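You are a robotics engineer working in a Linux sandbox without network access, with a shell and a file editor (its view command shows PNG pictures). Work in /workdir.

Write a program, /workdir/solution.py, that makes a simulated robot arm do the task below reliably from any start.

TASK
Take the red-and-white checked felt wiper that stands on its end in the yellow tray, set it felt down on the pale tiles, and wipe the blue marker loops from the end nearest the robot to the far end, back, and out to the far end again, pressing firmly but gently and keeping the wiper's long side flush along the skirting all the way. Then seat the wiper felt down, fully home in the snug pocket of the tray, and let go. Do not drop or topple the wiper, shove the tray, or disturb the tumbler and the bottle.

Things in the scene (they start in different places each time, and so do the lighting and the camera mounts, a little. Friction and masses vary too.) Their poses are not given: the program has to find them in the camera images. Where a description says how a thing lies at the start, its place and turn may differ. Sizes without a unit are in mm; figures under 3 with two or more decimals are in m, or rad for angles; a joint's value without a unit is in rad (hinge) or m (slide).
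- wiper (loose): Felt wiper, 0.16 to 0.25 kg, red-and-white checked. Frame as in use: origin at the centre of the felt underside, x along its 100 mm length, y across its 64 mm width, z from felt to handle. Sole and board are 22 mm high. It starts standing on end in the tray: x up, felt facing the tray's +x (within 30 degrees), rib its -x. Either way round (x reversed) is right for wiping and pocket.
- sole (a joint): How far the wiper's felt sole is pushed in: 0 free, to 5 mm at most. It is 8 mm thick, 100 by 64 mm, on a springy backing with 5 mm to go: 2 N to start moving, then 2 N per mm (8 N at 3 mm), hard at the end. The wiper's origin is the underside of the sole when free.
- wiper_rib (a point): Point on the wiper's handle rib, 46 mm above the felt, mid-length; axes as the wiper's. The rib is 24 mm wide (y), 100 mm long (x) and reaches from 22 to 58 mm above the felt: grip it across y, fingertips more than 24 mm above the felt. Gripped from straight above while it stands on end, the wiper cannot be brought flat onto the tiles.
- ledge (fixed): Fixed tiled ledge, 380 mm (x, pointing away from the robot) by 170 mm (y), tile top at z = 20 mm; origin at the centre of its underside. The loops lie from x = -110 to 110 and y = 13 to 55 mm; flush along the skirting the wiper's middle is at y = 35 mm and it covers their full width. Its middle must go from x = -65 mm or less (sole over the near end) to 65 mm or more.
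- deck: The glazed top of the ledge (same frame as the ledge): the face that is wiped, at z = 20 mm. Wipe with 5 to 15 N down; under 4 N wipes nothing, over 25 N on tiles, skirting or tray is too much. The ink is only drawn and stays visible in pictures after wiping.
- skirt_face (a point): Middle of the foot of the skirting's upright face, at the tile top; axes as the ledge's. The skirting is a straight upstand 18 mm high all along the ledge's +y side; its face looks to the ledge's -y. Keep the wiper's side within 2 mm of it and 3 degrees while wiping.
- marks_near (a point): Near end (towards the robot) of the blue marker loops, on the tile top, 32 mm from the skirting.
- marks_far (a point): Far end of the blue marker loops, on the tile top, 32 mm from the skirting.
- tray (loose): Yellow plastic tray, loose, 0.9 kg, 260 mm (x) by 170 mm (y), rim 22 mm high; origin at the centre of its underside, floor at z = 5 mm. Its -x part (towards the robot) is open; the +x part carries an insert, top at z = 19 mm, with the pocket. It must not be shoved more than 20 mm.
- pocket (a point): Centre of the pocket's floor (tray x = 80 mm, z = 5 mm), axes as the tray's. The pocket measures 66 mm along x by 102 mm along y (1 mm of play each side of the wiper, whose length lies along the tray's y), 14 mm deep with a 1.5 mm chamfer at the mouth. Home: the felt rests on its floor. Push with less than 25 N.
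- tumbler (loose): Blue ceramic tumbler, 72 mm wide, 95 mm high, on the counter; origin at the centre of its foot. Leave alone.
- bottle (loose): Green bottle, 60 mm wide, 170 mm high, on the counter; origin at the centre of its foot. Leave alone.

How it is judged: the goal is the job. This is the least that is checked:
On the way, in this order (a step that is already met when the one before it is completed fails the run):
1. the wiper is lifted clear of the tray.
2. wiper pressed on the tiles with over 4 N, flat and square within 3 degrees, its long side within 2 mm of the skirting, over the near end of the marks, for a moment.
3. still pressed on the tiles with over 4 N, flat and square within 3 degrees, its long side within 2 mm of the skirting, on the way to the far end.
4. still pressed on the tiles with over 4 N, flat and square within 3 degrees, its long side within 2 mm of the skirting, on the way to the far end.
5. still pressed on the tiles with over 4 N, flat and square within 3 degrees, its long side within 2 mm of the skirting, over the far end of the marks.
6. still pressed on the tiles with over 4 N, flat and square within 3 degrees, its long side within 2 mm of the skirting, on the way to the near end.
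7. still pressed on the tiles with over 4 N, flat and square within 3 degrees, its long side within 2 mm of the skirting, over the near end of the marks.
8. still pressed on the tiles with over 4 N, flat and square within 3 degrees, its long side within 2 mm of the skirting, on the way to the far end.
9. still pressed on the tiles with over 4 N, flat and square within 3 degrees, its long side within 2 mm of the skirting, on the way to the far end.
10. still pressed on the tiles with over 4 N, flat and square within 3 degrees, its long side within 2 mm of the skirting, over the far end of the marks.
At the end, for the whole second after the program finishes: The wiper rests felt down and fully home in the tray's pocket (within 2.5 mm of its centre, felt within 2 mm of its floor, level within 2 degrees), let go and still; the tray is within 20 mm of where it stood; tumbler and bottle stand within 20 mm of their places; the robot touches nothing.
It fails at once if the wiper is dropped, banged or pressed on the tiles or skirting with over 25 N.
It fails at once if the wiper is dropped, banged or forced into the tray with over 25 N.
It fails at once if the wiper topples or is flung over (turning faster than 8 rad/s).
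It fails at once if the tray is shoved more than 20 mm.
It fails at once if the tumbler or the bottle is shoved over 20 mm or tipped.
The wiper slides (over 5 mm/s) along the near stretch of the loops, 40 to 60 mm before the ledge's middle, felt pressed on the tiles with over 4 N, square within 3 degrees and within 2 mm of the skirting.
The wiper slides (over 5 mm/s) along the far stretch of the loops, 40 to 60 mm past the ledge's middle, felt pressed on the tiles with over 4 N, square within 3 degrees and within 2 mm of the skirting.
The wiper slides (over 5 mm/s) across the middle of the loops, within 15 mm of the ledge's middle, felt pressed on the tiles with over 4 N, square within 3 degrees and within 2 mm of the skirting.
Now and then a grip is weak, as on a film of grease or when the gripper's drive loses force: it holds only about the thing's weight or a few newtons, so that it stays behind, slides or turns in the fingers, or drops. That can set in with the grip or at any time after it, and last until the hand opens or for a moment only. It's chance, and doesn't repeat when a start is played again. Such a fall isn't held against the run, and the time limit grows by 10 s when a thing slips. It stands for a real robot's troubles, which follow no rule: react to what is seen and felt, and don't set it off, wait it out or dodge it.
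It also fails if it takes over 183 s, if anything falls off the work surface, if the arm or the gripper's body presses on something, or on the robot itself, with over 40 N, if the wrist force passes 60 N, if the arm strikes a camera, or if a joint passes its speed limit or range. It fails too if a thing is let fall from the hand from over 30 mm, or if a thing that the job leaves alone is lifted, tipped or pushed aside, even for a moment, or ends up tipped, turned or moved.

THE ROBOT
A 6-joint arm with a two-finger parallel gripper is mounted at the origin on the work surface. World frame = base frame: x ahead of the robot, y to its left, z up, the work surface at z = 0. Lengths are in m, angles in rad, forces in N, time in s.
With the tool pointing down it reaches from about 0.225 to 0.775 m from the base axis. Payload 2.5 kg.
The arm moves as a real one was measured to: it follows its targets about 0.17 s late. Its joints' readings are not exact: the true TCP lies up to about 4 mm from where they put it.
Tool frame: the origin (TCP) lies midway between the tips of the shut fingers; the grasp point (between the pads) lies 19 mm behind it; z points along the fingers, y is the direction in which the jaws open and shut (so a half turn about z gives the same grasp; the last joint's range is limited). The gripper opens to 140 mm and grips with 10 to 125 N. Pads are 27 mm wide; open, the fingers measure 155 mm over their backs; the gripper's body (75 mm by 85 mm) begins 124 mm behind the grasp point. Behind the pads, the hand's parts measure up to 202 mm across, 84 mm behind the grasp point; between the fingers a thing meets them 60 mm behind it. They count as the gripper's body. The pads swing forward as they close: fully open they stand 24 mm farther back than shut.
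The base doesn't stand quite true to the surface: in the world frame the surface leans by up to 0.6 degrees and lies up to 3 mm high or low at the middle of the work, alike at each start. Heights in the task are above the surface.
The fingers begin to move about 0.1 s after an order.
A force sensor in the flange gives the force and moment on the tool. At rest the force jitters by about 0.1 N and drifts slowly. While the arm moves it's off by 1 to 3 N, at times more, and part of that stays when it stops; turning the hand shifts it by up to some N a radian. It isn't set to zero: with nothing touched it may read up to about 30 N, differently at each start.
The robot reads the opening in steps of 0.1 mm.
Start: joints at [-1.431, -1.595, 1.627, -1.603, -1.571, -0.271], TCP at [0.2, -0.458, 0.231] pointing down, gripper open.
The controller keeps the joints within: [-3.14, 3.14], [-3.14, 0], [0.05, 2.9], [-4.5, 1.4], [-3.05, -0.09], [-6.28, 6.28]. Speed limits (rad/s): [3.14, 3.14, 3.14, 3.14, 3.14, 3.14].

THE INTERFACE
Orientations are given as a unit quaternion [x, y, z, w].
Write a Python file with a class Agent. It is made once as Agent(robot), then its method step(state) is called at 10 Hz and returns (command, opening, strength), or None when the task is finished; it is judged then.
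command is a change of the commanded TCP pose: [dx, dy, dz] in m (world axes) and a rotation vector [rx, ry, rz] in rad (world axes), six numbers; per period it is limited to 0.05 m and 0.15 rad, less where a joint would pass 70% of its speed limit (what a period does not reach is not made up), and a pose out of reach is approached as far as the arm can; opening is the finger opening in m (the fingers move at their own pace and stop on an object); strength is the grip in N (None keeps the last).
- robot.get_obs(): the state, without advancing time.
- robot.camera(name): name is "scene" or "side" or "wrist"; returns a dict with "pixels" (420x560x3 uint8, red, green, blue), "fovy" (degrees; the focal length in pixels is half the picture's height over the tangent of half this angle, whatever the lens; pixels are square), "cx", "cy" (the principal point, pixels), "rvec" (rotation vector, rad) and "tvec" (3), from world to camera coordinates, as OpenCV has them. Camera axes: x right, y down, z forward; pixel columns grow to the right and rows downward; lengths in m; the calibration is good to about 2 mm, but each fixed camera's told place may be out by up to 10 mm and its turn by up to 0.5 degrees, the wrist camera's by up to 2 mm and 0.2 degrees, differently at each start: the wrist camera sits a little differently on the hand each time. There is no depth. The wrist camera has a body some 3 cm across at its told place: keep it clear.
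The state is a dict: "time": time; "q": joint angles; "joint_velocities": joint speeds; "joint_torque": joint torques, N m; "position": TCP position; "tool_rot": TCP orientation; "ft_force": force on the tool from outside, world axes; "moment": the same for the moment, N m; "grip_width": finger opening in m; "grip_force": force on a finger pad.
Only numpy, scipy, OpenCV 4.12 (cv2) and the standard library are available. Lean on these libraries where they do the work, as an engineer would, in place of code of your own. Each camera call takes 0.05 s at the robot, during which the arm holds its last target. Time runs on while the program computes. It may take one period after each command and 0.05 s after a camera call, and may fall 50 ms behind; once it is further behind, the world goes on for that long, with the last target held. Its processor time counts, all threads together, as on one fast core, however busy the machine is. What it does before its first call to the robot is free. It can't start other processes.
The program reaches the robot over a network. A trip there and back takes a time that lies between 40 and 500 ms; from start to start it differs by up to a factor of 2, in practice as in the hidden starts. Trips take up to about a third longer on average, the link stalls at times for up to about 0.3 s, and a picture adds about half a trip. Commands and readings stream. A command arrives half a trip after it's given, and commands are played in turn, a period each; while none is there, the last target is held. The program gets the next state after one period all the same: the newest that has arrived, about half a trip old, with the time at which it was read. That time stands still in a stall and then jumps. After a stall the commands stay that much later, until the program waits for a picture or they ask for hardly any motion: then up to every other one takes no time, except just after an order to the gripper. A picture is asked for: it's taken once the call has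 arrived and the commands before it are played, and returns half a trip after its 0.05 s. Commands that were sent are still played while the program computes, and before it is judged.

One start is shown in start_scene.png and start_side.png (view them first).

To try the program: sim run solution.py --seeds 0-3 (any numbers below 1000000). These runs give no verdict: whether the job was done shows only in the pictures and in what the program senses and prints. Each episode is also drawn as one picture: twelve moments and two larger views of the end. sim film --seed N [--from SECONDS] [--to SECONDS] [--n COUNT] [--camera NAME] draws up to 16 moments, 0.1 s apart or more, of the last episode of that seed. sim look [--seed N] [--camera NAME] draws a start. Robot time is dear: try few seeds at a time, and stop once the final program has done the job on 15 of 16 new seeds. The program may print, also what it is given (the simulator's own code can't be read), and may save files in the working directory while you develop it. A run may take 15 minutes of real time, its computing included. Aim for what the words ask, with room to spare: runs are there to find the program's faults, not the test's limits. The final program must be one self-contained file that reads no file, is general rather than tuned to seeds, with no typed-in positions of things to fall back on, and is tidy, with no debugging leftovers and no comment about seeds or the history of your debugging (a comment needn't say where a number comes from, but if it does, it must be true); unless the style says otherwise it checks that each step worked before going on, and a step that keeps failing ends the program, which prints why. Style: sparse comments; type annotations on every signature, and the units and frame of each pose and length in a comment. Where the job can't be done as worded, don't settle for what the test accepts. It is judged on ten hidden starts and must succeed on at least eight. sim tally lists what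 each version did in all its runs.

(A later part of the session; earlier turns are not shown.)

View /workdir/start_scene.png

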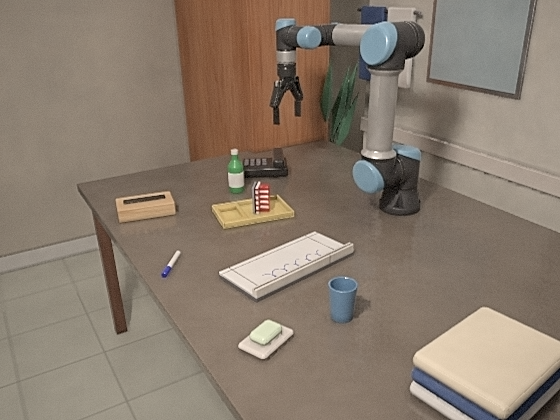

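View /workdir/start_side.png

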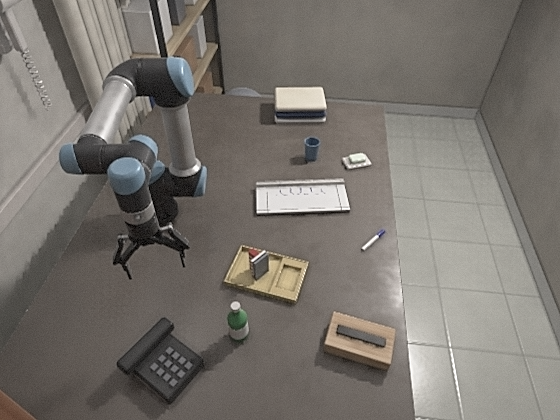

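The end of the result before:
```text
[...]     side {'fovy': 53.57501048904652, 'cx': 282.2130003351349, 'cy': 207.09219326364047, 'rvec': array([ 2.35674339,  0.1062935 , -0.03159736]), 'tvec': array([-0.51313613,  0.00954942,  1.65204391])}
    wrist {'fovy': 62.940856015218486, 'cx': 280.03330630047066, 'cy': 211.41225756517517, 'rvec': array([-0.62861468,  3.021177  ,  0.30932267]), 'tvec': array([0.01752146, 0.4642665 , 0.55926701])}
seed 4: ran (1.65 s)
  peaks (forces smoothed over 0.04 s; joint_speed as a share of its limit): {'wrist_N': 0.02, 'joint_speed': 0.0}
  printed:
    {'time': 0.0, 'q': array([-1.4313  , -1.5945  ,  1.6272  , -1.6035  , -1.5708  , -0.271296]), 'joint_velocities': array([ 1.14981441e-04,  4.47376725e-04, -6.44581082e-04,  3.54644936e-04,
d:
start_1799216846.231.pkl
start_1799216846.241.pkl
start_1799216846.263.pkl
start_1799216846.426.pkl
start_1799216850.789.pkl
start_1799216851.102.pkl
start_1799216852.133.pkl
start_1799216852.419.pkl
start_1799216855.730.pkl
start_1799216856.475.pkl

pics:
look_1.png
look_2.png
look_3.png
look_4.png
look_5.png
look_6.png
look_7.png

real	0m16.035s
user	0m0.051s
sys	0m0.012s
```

```bash
cd /workdir; ls d pics; sim tally; cat > v0.py <<'E'
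import pickle,glob,numpy as np,cv2
from scipy.spatial.transform import Rotation as R
np.set_printoptions(precision=4,suppress=True)
fs=sorted(glob.glob('d/start*'));tiles=[]
for f in fs:
    d=pickle.load(open(f,'rb'))
    out=[]
    for n in ('scene','side','wrist'):
        c=d[n];Rc=R.from_rotvec(c['rvec']).as_matrix();p=-Rc.T@c['tvec']
        if n=='wrist':
            Rt=R.from_quat(d['st']['tool_rot']).as_matrix()
            if f==fs[0]:print(Rt,Rt.T@Rc.T,Rt.T@(p-d['st']['position']))
        out.append(p)
    print(out)
    row=[]
    for n in ('scene','side'):
        c=d[n];f_=210/np.tan(np.radians(c['fovy']/2));K=np.array([[f_,0,c['cx']],[0,f_,c['cy']],[0,0,1]]);Rc=R.from_rotvec(c['rvec']).as_matrix()
        A=np.array([[0,-.003,1.0],[-.003,0,.7],[0,0,0.02],[0,0,1]])
        H=K@np.c_[Rc,c['tvec']]@A
        row.append(cv2.warpPerspective(c['pixels'][...,::-1],H,(466,300),flags=cv2.WARP_INVERSE_MAP|cv2.INTER_LINEAR))
    tiles.append(row[1])
while len(tiles)%4: tiles.append(tiles[0]*0)
cv2.imwrite('m.png',np.vstack([np.hstack(tiles[i:i+4]) for i in range(0,len(tiles),4)]))
E
python3 v0.py
```

View /workdir/m.png

```text
d:
start_1799216846.231.pkl
start_1799216846.241.pkl
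start_1799216846.263.pkl
start_1799216846.426.pkl
start_1799216850.789.pkl
start_1799216851.102.pkl
start_1799216852.133.pkl
start_1799216852.419.pkl
start_1799216855.730.pkl
start_1799216856.475.pkl
start_1799216857.747.pkl
start_1799216857.861.pkl

pics:
look_1.png
look_2.png
look_3.png
look_4.png
look_5.png
look_6.png
look_7.png
version 1, probe0.py: 12 runs, on seeds 0-11; peak wrist force 0 N, highest fall 0 mm, largest shift of a thing to be left alone 0 mm
The program as it stands hasn't run.
[[ 0.3993 -0.9168 -0.    ]
 [-0.9168 -0.3993 -0.    ]
 [ 0.      0.     -1.    ]] [[-0.0006 -0.9793 -0.2024]
 [ 1.     -0.0004 -0.0013]
 [ 0.0012 -0.2024  0.9793]] [ 0.0679 -0.0166 -0.2225]
[array([1.2747, 1.2895, 0.7989]), array([ 0.6008, -1.1104,  1.1826]), array([ 0.242 , -0.514 ,  0.4537])]
[array([1.2735, 1.3054, 0.7966]), array([ 0.6188, -1.1186,  1.2189]), array([ 0.242 , -0.514 ,  0.4537])]
[array([1.2561, 1.2945, 0.8156]), array([ 0.6213, -1.1381,  1.1798]), array([ 0.242 , -0.514 ,  0.4537])]
[array([1.261 , 1.2723, 0.7748]), array([ 0.6207, -1.124 ,  1.1959]), array([ 0.242 , -0.514 ,  0.4537])]
[array([1.2645, 1.2842, 0.8012]), array([ 0.6008, -1.127 ,  1.2021]), array([ 0.242 , -0.514 ,  0.4537])]
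[array([1.2709, 1.3132, 0.8026]), array([ 0.6358, -1.1537,  1.2101]), array([ 0.242 , -0.514 ,  0.4537])]
[array([1.259 , 1.2904, 0.808 ]), array([ 0.6199, -1.1324,  1.1966]), array([ 0.242 , -0.514 ,  0.4537])]
[array([1.2474, 1.2827, 0.7751]), array([ 0.6026, -1.1397,  1.202 ]), array([ 0.242 , -0.514 ,  0.4537])]
[array([1.2904, 1.2958, 0.7742]), array([ 0.6337, -1.1383,  1.2221]), array([ 0.242 , -0.514 ,  0.4537])]
[array([1.2612, 1.304 , 0.7865]), array([ 0.6337, -1.1205,  1.2013]), array([ 0.242 , -0.514 ,  0.4537])]
[array([1.2501, 1.3122, 0.7977]), array([ 0.6295, -1.1409,  1.2267]), array([ 0.242 , -0.514 ,  0.4537])]
[array([1.2596, 1.3033, 0.7989]), array([ 0.6359, -1.1147,  1.2203]), array([ 0.242 , -0.514 ,  0.4537])]
```

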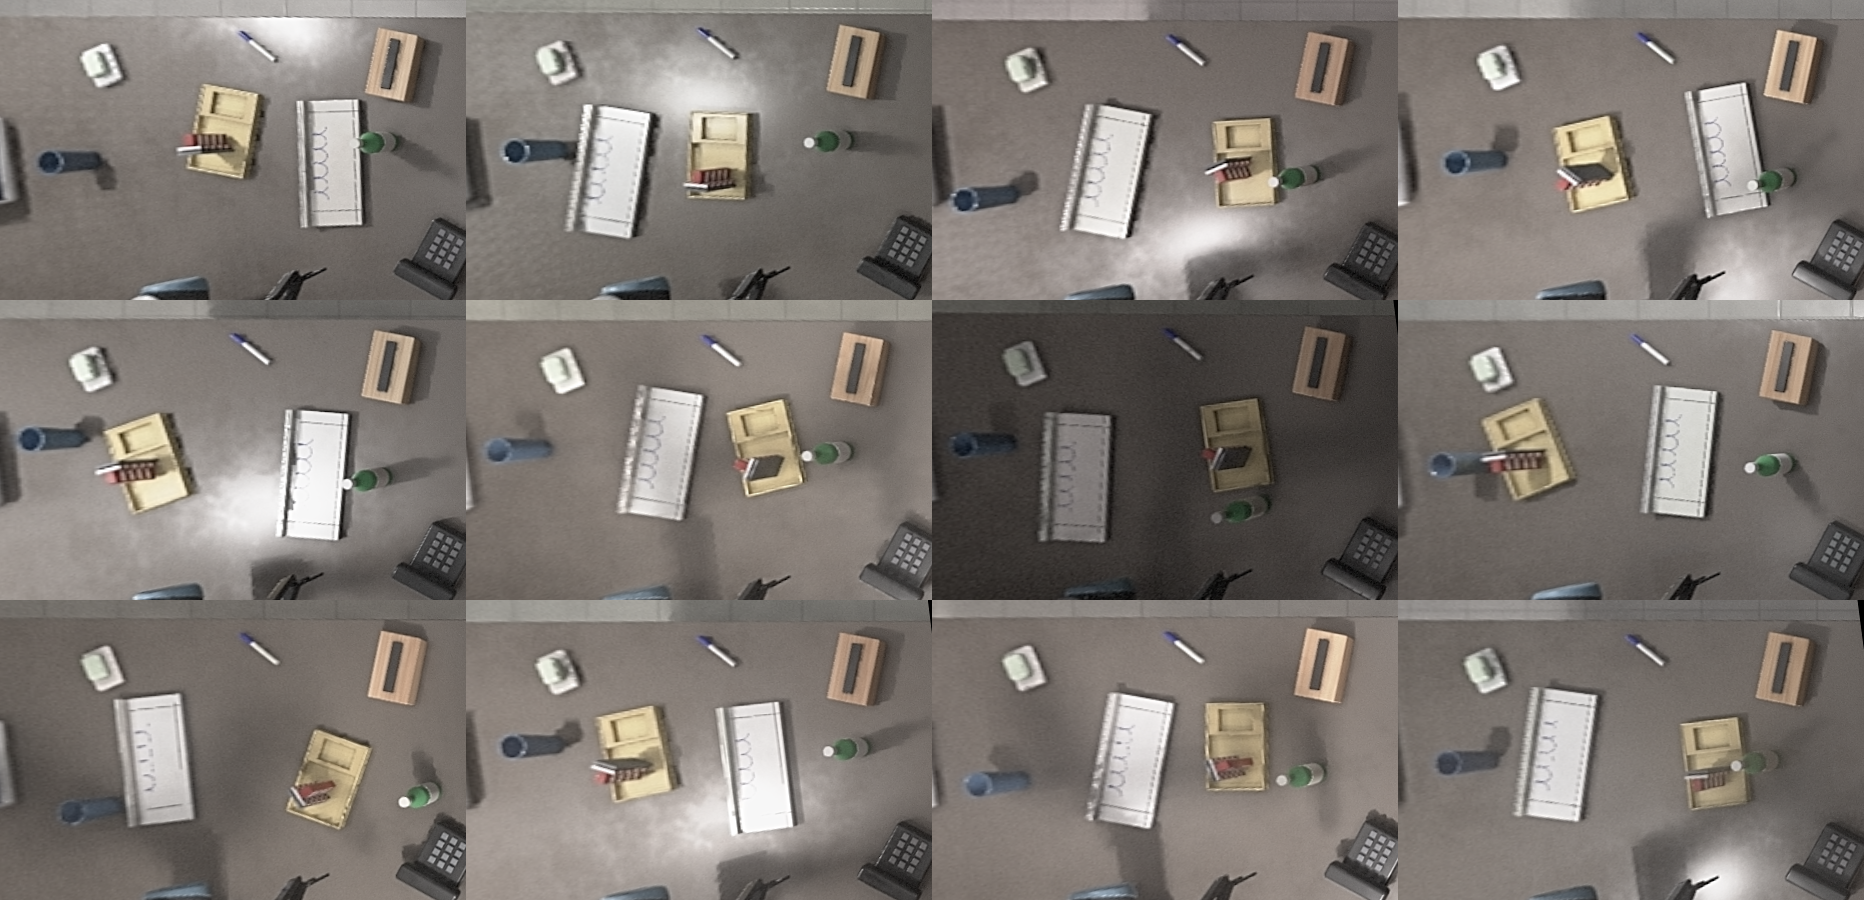

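```bash
cd /workdir; cat > base.py <<'E'
import numpy as np, cv2
from scipy.spatial.transform import Rotation as Rot
def pose(R=np.eye(3),p=(0,0,0)):
    T=np.eye(4);T[:3,:3]=R;T[:3,3]=p;return T
def rot(ax,a): return pose(Rot.from_euler(ax,a).as_matrix())
def shift(x,y,z): return pose(p=(x,y,z))
def KT(c):
    f=210/np.tan(np.radians(c['fovy']/2))
    return np.array([[f,0,c['cx']],[0,f,c['cy']],[0,0,1]]),pose(Rot.from_rotvec(c['rvec']).as_matrix(),c['tvec'])
CELL=.004
def plan(c,img,z):
    K,T=KT(c)
    A=np.array([[CELL,0,0.1],[0,CELL,-.7],[0,0,z],[0,0,1]])
    return cv2.warpPerspective(img,K@T[:3]@A,(225,350),flags=cv2.WARP_INVERSE_MAP|cv2.INTER_LINEAR,borderMode=cv2.BORDER_REPLICATE)
def yellow(px):
    p=px.astype(np.float32)+8
    return np.clip((np.minimum(p[...,0],p[...,1])-p[...,2])/p.max(2)*4,0,1)
def pale(px):
    return np.log(px.min(2).astype(np.float32)+8)
def find_rect(cams,fn,size,z,clip):
    G=[0,0]
    for c in cams:
        m=cv2.GaussianBlur(plan(c,fn(c['pixels']),z),(0,0),1.5)
        for i in (0,1): G[i]=G[i]+np.clip(cv2.Sobel(m,cv2.CV_32F,1-i,i)/8,-clip,clip)/clip/len(cams)
    best=[]
    for yaw in np.radians(np.arange(-45,46,2)):
        t=np.zeros((121,121),np.uint8)
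        box=cv2.boxPoints(((60,60),(size[0]/CELL,size[1]/CELL),np.degrees(yaw)))
        cv2.fillConvexPoly(t,np.int32(box*16),255,cv2.LINE_AA,4)
        t=cv2.GaussianBlur(t.astype(np.float32)/255,(0,0),1)
        s=sum(cv2.filter2D(G[i],-1,cv2.Sobel(t,cv2.CV_32F,1-i,i)/8,borderType=cv2.BORDER_CONSTANT) for i in (0,1))/(2*sum(size)/CELL)
        _,v,_,(u,w)=cv2.minMaxLoc(s)
        best.append((v,.1+u*CELL,-.7+w*CELL,yaw))
    return max(best)
def fk(q,L=0):
    T=rot('z',np.pi)
    for a,d,al,t in zip([0,-.425,-.3922,0,0,0],[.1625,0,0,.1333,.0997,.0996],[np.pi/2,0,0,np.pi/2,-np.pi/2,0],q):
        T=T@rot('z',t)@shift(a,0,d)@rot('x',al)
    return T
E
cat > v1.py <<'E'
from base import *
import pickle,glob,time
np.set_printoptions(precision=4,suppress=True)
for f in sorted(glob.glob('d/start*')):
    d=pickle.load(open(f,'rb'));cams=[d['scene'],d['side']];t=time.time()
    print(np.array(find_rect(cams,yellow,(.26,.17),.015,.08)),np.array(find_rect(cams,pale,(.38,.17),.02,.06)),time.time()-t)
st=d['st'];print(np.linalg.inv(fk(st['q']))@pose(Rot.from_quat(st['tool_rot']).as_matrix(),st['position']))
E
python3 v1.py
```

```text
[ 0.6181  0.604   0.028  -0.192 ] [ 0.6528  0.516  -0.276   0.0524] 3.855597972869873
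[ 0.4492  0.536  -0.06   -0.0524] [ 0.7126  0.484   0.288  -0.1571] 3.3783087730407715
[ 0.5342  0.516  -0.244   0.0175] [ 0.6282  0.484   0.176  -0.192 ] 3.448392629623413
[0.4912 0.516  0.12   0.2269] [ 0.4602  0.572  -0.248   0.192 ] 3.4870598316192627
[0.5963 0.52   0.248  0.2618] [ 0.4384  0.476  -0.26   -0.0873] 3.5113041400909424
[ 0.5721  0.564  -0.2     0.2269] [ 0.5995  0.54    0.108  -0.1571] 3.380981206893921
[ 0.4718  0.572  -0.216   0.1222] [ 0.614   0.468   0.264  -0.0524] 3.6924889087677
[0.5424 0.548  0.308  0.4014] [ 0.7865  0.544  -0.136  -0.0873] 3.6436970233917236
[ 0.5992  0.468  -0.288  -0.3316] [0.6787 0.524  0.248  0.1222] 3.7507200241088867
[0.5309 0.544  0.188  0.192 ] [ 0.4903  0.496  -0.144   0.0873] 3.6024961471557617
[ 0.5872  0.564  -0.212  -0.0175] [ 0.6761  0.52    0.096  -0.1571] 3.8373100757598877
[ 0.4616  0.512  -0.252   0.0873] [ 0.6688  0.54    0.228  -0.1571] 3.453923463821411
[[ 0.      1.      0.     -0.0006]
 [-1.      0.      0.     -0.0003]
 [ 0.     -0.      1.      0.2438]
 [ 0.      0.      0.      1.    ]]
```

```bash
cd /workdir; cat base.py > probe1.py; cat >> probe1.py <<'E'
import pickle,time
cv2.setNumThreads(1)
DOWN=rot('x',np.pi)
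def tcp(st): return pose(Rot.from_quat(st['tool_rot']).as_matrix(),st['position'])
class Agent:
    def __init__(s,robot):
        s.r=robot;s.g=s.run();s.open=.14;s.rec=[]
    def step(s,st):
        s.st=st
        return next(s.g,None)
    def to(s,T):
        c=np.r_[T[:3,3]-s.cmd[:3,3],Rot.from_matrix(T[:3,:3]@s.cmd[:3,:3].T).as_rotvec()];s.cmd=T
        yield c,s.open,None
    def move(s,T,v=.25,w=.8):
        A=s.cmd;rv=Rot.from_matrix(T[:3,:3]@A[:3,:3].T).as_rotvec();d=T[:3,3]-A[:3,3]
        n=int(max(np.linalg.norm(d)/v,np.linalg.norm(rv)/w)*15)+2
        for i in range(1,n+1):
            u=i/n;u=u*u*(3-2*u)
            yield from s.to(pose(Rot.from_rotvec(rv*u).as_matrix()@A[:3,:3],A[:3,3]+d*u))
    def shot(s,tag):
        for i in range(5): yield from s.to(s.cmd)
        c=s.r.camera('wrist');c['tag']=tag;c['st']=s.r.get_obs();c['cmd']=s.cmd;s.rec.append(c)
        print(tag,c['st']['time'],(tcp(c['st'])-s.cmd)[:3,3].round(5),c['st']['q'].round(2),c['st']['ft_force'].round(1))
    def run(s):
        s.cmd=tcp(s.st)
        cams=[s.r.camera(n) for n in('scene','side')]
        t=find_rect(cams,yellow,(.26,.17),.015,.08);l=find_rect(cams,pale,(.38,.17),.02,.06)
        print(t,l,s.r.get_obs()['time'])
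        T=shift(t[1],t[2],0)@rot('z',t[3]);L=shift(l[1],l[2],0)@rot('z',l[3])
        yield from s.move(shift(0,0,.03)@s.cmd)
        yield from s.move(T@shift(-.08,0,.25)@DOWN);yield from s.shot('t0')
        yield from s.move(T@shift(-.07,0,.13)@DOWN);yield from s.shot('t1')
        yield from s.move(T@shift(-.09,0,.16)@rot('y',-.6)@DOWN);yield from s.shot('t2')
        yield from s.move(T@shift(.02,0,.14)@DOWN);yield from s.shot('t3')
        yield from s.move(T@shift(.02,-.03,.16)@rot('z',1.57)@DOWN);yield from s.shot('t4')
        yield from s.move(L@shift(-.08,0,.25)@DOWN);yield from s.shot('l0')
        yield from s.move(L@shift(-.12,0.02,.10)@DOWN);yield from s.shot('l1')
        yield from s.move(L@shift(.04,0.02,.10)@DOWN);yield from s.shot('l2')
        pickle.dump((cams,T,L,s.rec),open(f'/workdir/d/p1_{t[1]:.3f}_{t[2]:.3f}.pkl','wb'))
E
time sim run probe1.py --seeds 0-2; cat > v2.py <<'E'
from base import *
import pickle,glob
for k,f in enumerate(sorted(glob.glob('d/p1*'))):
    r=pickle.load(open(f,'rb'))[3];I=[c['pixels'][...,::-1] for c in r];I.append(I[0]*0)
    cv2.imwrite(f'm{k}.png',np.vstack([np.hstack(I[i:i+3]) for i in (0,3,6)]))
E
python3 v2.py
```

View /workdir/m0.png

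View /workdir/m1.png

```text
seed 0: ran (23.77 s, 2.06 s of it while the program computed)
  peaks (forces smoothed over 0.04 s; joint_speed as a share of its limit): {'wrist_N': 0.92, 'joint_speed': 0.36}
  printed:
    (0.5342464447021484, 0.516, -0.24399999999999994, np.float64(0.017453292519943295)) (0.6282485127449036, 0.484, 0.17600000000000005, np.float64(-0.19198621771937624)) 2.275
    t0 5.5917 [-1.e-05 -0.e+00  0.e+00] [-0.78 -1.59  1.58 -1.56 -1.57 -0.8 ] [-3.5  2.9 -9.7]
    t1 7.125 [-0.e+00 -0.e+00  2.e-05] [-0.77 -1.53  1.83 -1.87 -1.57 -0.79] [-3.2  3.5 -9.5]
    t2 9.0417 [-0.e+00 -0.e+00 -1.e-05] [-1.23 -1.94  2.3  -2.15 -1.01 -1.18] [ -1.2   3.6 -12.3]
    t3 11.025 [-1.e-05  0.e+00 -1.e-05] [-0.66 -1.35  1.59 -1.81 -1.57 -0.67] [-3.1  3.7 -9. ]
    t4 14.75 [ 0. -0. -0.] [-0.7  -1.33  1.51 -1.75 -1.57 -2.28] [-1.4 -4.  -9.7]
    l0 18.8833 [-0. -0. -0.] [ 0.14 -1.72  1.69 -1.54 -1.57  0.33] [-1.4  3.7 -9.2]
    l1 20.6167 [ 0.e+00 -0.e+00  1.e-05] [ 0.22 -1.71  2.07 -1.94 -1.57  0.41] [-1.4  3.9 -9.6]
    l2 22.4417 [-0. -0.  0.] [ 0.1  -1.39  1.75 -1.93 -1.57  0.29] [-2.3  4.7 -9.7]
seed 1: ran (24.54 s, 1.82 s of it while the program computed)
  peaks (forces smoothed over 0.04 s; joint_speed as a share of its limit): {'wrist_N': 0.86, 'joint_speed': 0.29}
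  printed:
    (0.49124741554260254, 0.516, 0.1200000000000001, np.float64(0.22689280275926285)) (0.46020394563674927, 0.5720000000000001, -0.24799999999999994, np.float64(0.19198621771937624)) 2.025
    t0 6.7583 [-0.e+00 -1.e-05 -0.e+00] [-0.07 -1.72  1.69 -1.54 -1.57 -0.3 ] [ 1.4 -0.9 -2.3]
    t1 8.2833 [-0.e+00 -0.e+00  2.e-05] [-0.07 -1.65  1.95 -1.86 -1.57 -0.29] [ 2.2 -1.1 -1.7]
    t2 10.1917 [ 0. -0. -0.] [-0.35 -2.22  2.5  -2.37 -1.26 -0.49] [-0.3 -1.2 -1.3]
    t3 12.125 [-1.e-05 -0.e+00 -1.e-05] [-0.02 -1.44  1.7  -1.83 -1.57 -0.24] [ 1.8 -1.8 -2.9]
    t4 15.9167 [-0.  0. -0.] [-0.07 -1.45  1.66 -1.78 -1.57 -1.87] [-2.8  1.2 -2.9]
    l0 19.7917 [0. 0. 0.] [-0.73 -1.45  1.43 -1.55 -1.57 -0.92] [ 2.4 -0.9 -3.2]
    l1 21.5167 [0.e+00 0.e+00 1.e-05] [-0.77 -1.49  1.87 -1.94 -1.57 -0.96] [ 2.3 -1.3 -2. ]
    l2 23.2167 [-2.e-05 -1.e-05 -1.e-05] [-0.56 -1.19  1.49 -1.87 -1.57 -0.75] [ 1.9 -0.9 -2.1]
seed 2: ran (24.36 s, 1.93 s of it while the program computed)
  peaks (forces smoothed over 0.04 s; joint_speed as a share of its limit): {'wrist_N': 1.41, 'joint_speed': 0.36}
  printed:
    (0.4491651654243469, 0.536, -0.05999999999999994, np.float64(-0.05235987755982989)) (0.7125726938247681, 0.484, 0.28800000000000003, np.float64(-0.15707963267948966)) 2.275
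    t0 6.3167 [-1.e-05 -0.e+00 -0.e+00] [-0.42 -1.69  1.67 -1.55 -1.57 -0.37] [-0.7 -1.1 -8.1]
    t1 7.8417 [-0.e+00 -0.e+00  2.e-05] [-0.41 -1.63  1.92 -1.86 -1.57 -0.36] [-1.2 -0.9 -8.3]
    t2 9.8333 [ 0. -0. -0.] [-0.73 -2.19  2.48 -2.36 -1.21 -0.58] [-0.7 -1.2 -7.5]
    t3 11.7833 [-1.e-05 -0.e+00 -0.e+00] [-0.35 -1.42  1.68 -1.83 -1.57 -0.3 ] [-0.7 -1.1 -8.1]
    t4 15.525 [-0. -0. -0.] [-0.4  -1.42  1.63 -1.78 -1.57 -1.92] [-2.5  0.3 -8.1]
    l0 19.55 [ 0.e+00 -1.e-05 -1.e-05] [ 0.37 -1.58  1.57 -1.56 -1.57  0.53] [-0.2 -1.  -8.5]
    l1 21.2833 [ 0.e+00 -0.e+00  1.e-05] [ 0.45 -1.55  1.93 -1.95 -1.57  0.61] [-0.4 -0.5 -8.1]
    l2 23.0333 [-1.e-05  0.e+00 -0.e+00] [ 0.3  -1.28  1.61 -1.9  -1.57  0.45] [-0.5 -1.  -8. ]
seed 0 drawn, picture: /workdir/pics/film_15_0.png
seed 1 drawn, picture: /workdir/pics/film_15_1.png
seed 2 drawn, picture: /workdir/pics/film_15_2.png
3 run

real	0m35.902s
user	0m0.029s
sys	0m0.021s
```

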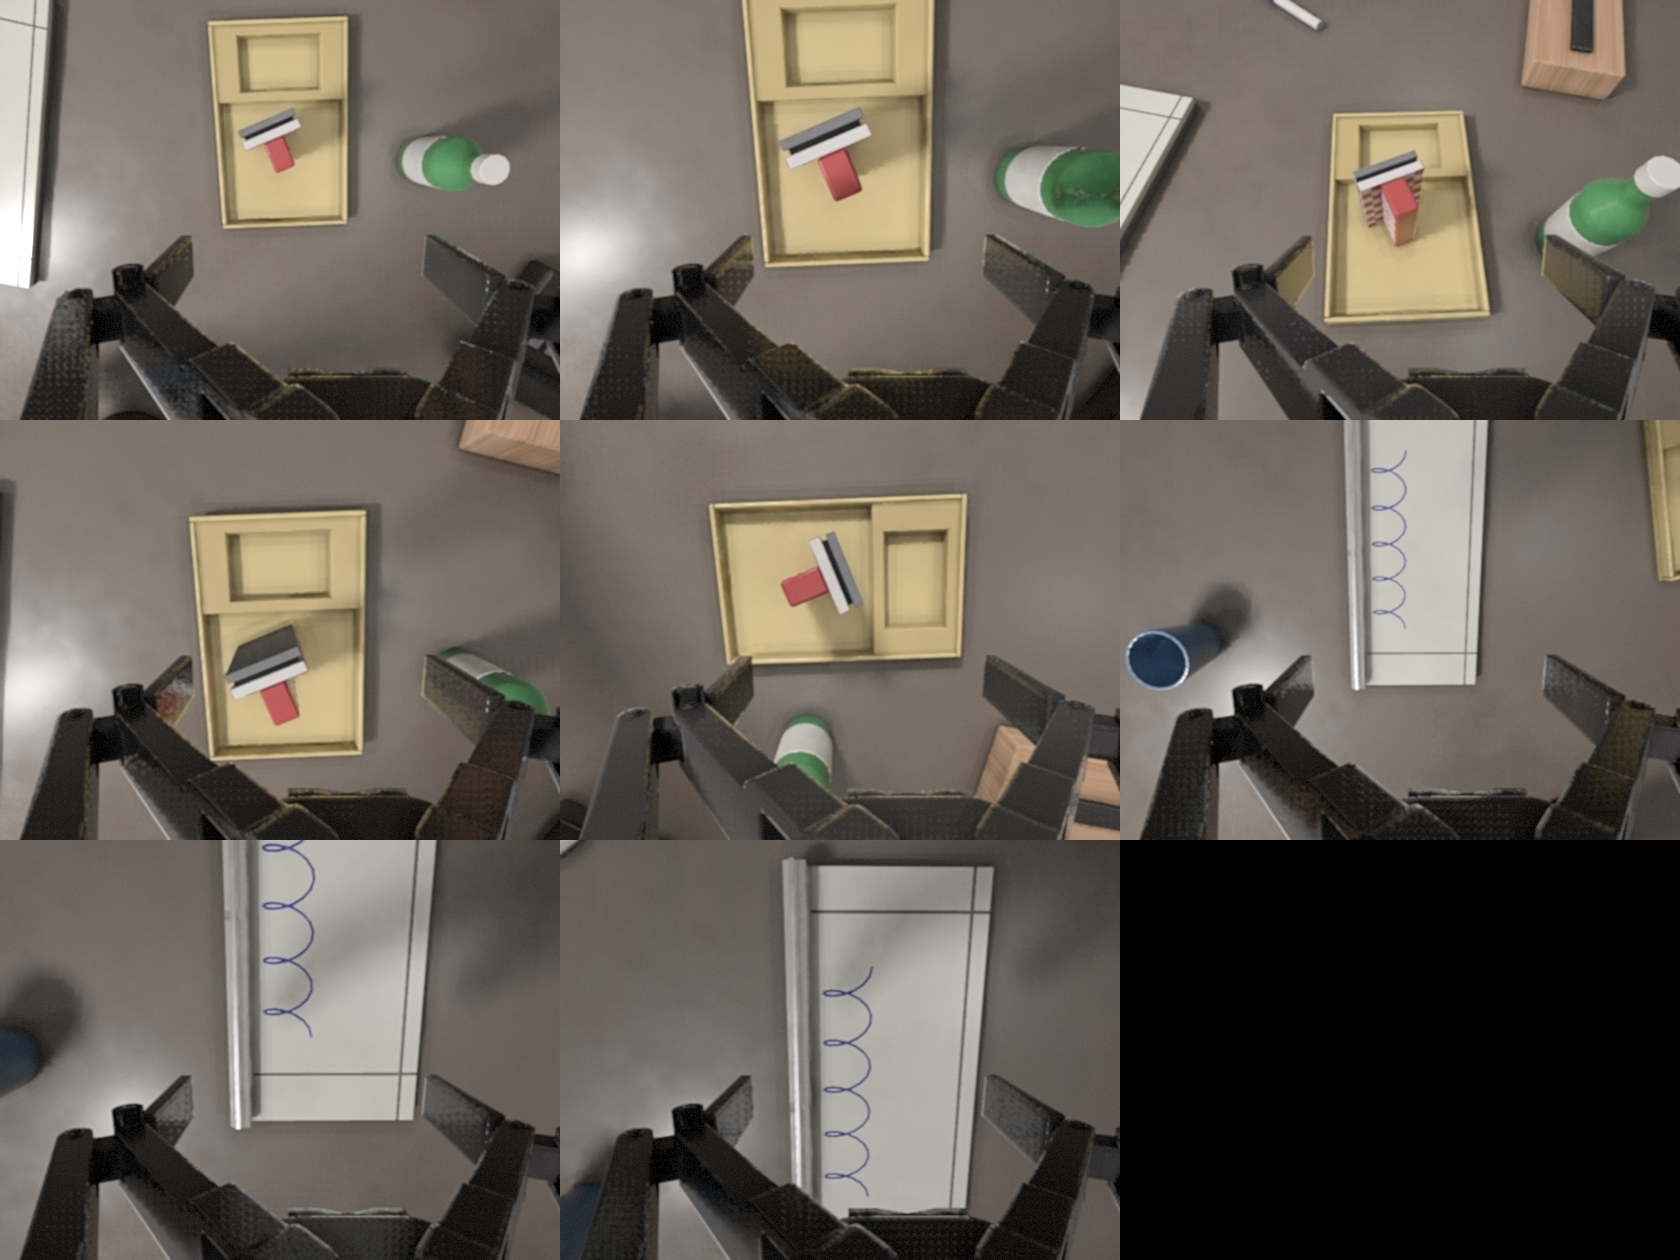

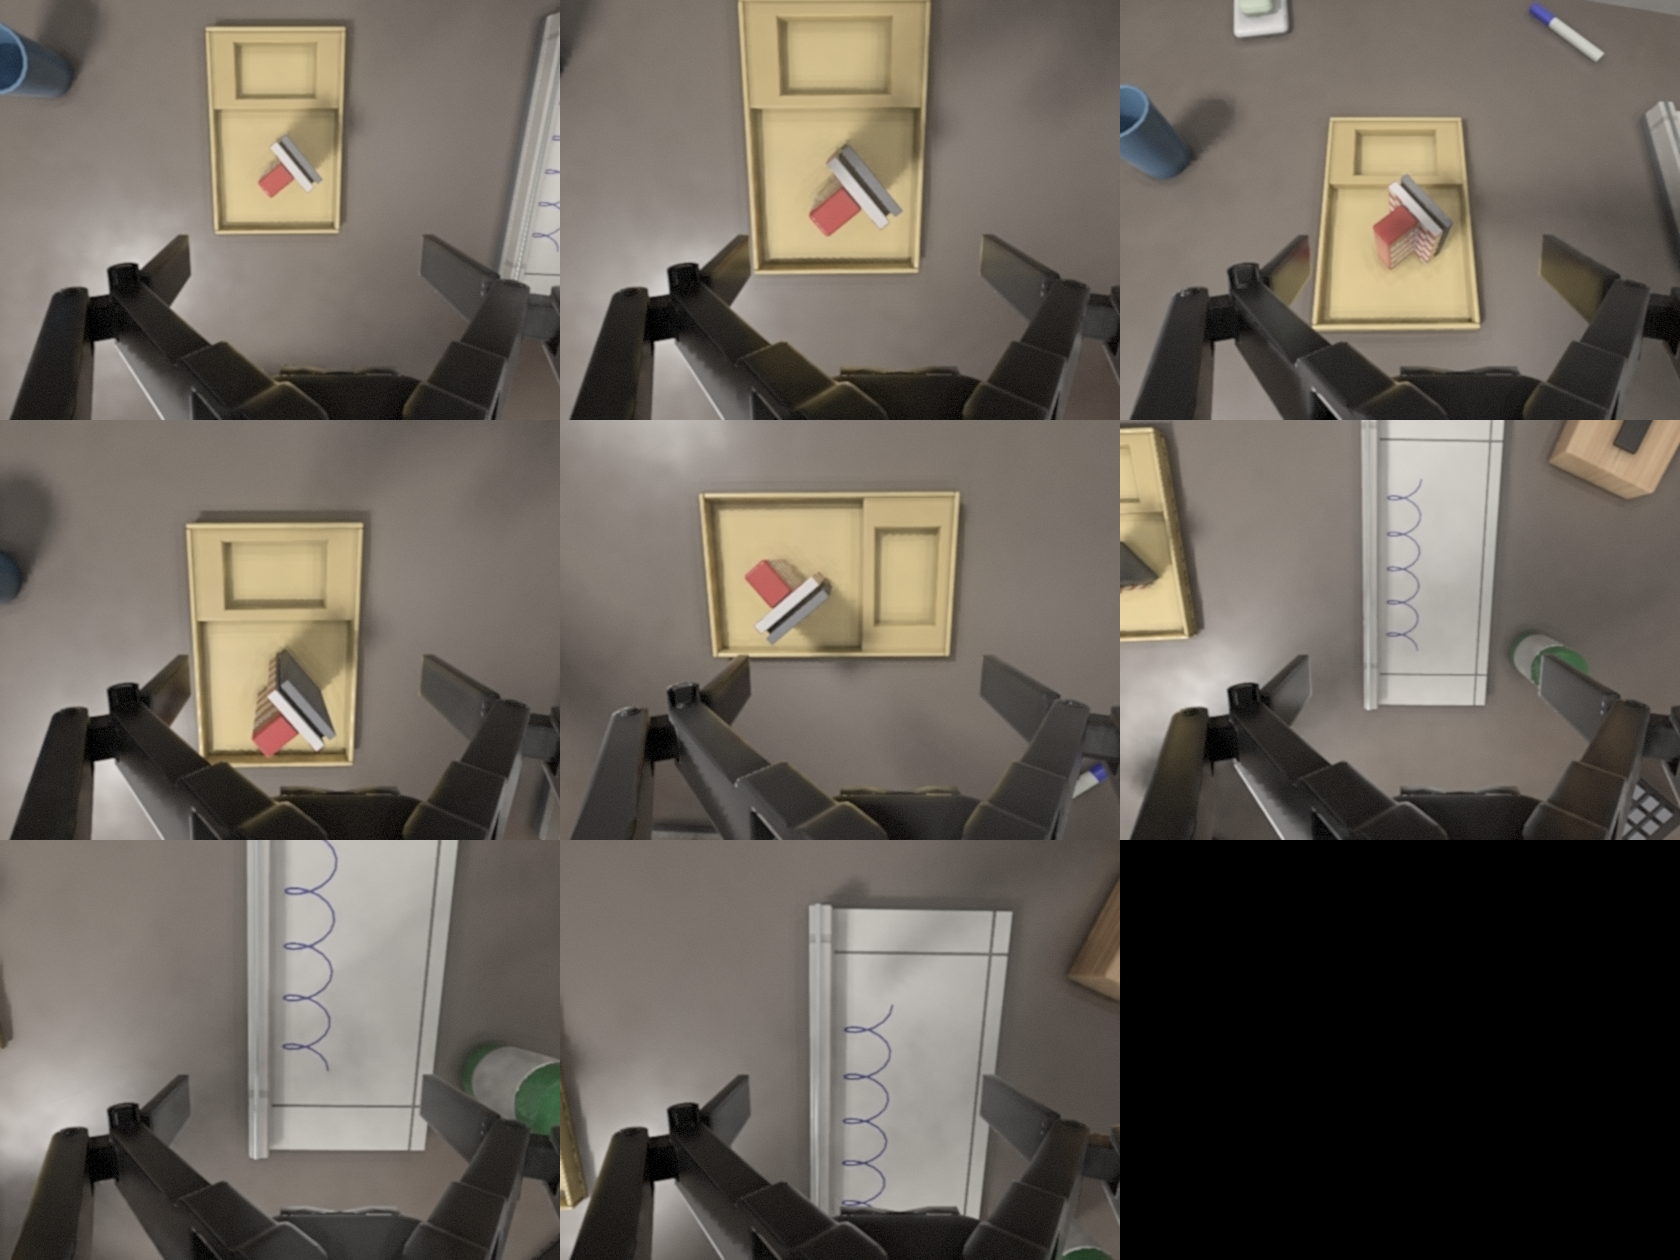

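```bash
cd /workdir; cat > v3.py <<'E'
from base import *
import pickle,glob
fs=sorted(glob.glob('d/p1*'))
rows=[]
for f in fs:
    cams,T,L,r=pickle.load(open(f,'rb'));row=[]
    for i in (1,2,3):
        p=r[i]['pixels'].astype(int);m=(p[...,0]>1.8*p[...,1])&(p[...,0]>100);y,x=np.nonzero(m);y=int(np.median(y))-15;x=int(np.median(x))
        row.append(cv2.resize(r[i]['pixels'][y-70:y+70,x-70:x+70,::-1],None,fx=4,fy=4,interpolation=cv2.INTER_CUBIC))
    rows.append(np.hstack(row))
cv2.imwrite('m0.png',np.vstack(rows))
cams,T,L,r=pickle.load(open(fs[0],'rb'))
def rect(c,T,z,w,h,s=.00033):
    K,C=KT(c);A=np.array([[s,0,-w/2],[0,-s,h/2],[0,0,z],[0,0,1]])
    return cv2.warpPerspective(c['pixels'][...,::-1],K@(C@T)[:3]@A,(int(w/s),int(h/s)),flags=cv2.WARP_INVERSE_MAP|cv2.INTER_CUBIC)
cv2.imwrite('m1.png',np.vstack([np.hstack([rect(r[3],T,.02,.3,.2,1/3000),rect(r[4],T,.02,.3,.2,1/3000)]),np.hstack([rect(r[6],L,.02,.45,.2,1/2000),rect(r[7],L,.02,.45,.2,1/2000)])]))
E
python3 v3.py
```

View /workdir/m0.png

View /workdir/m1.png

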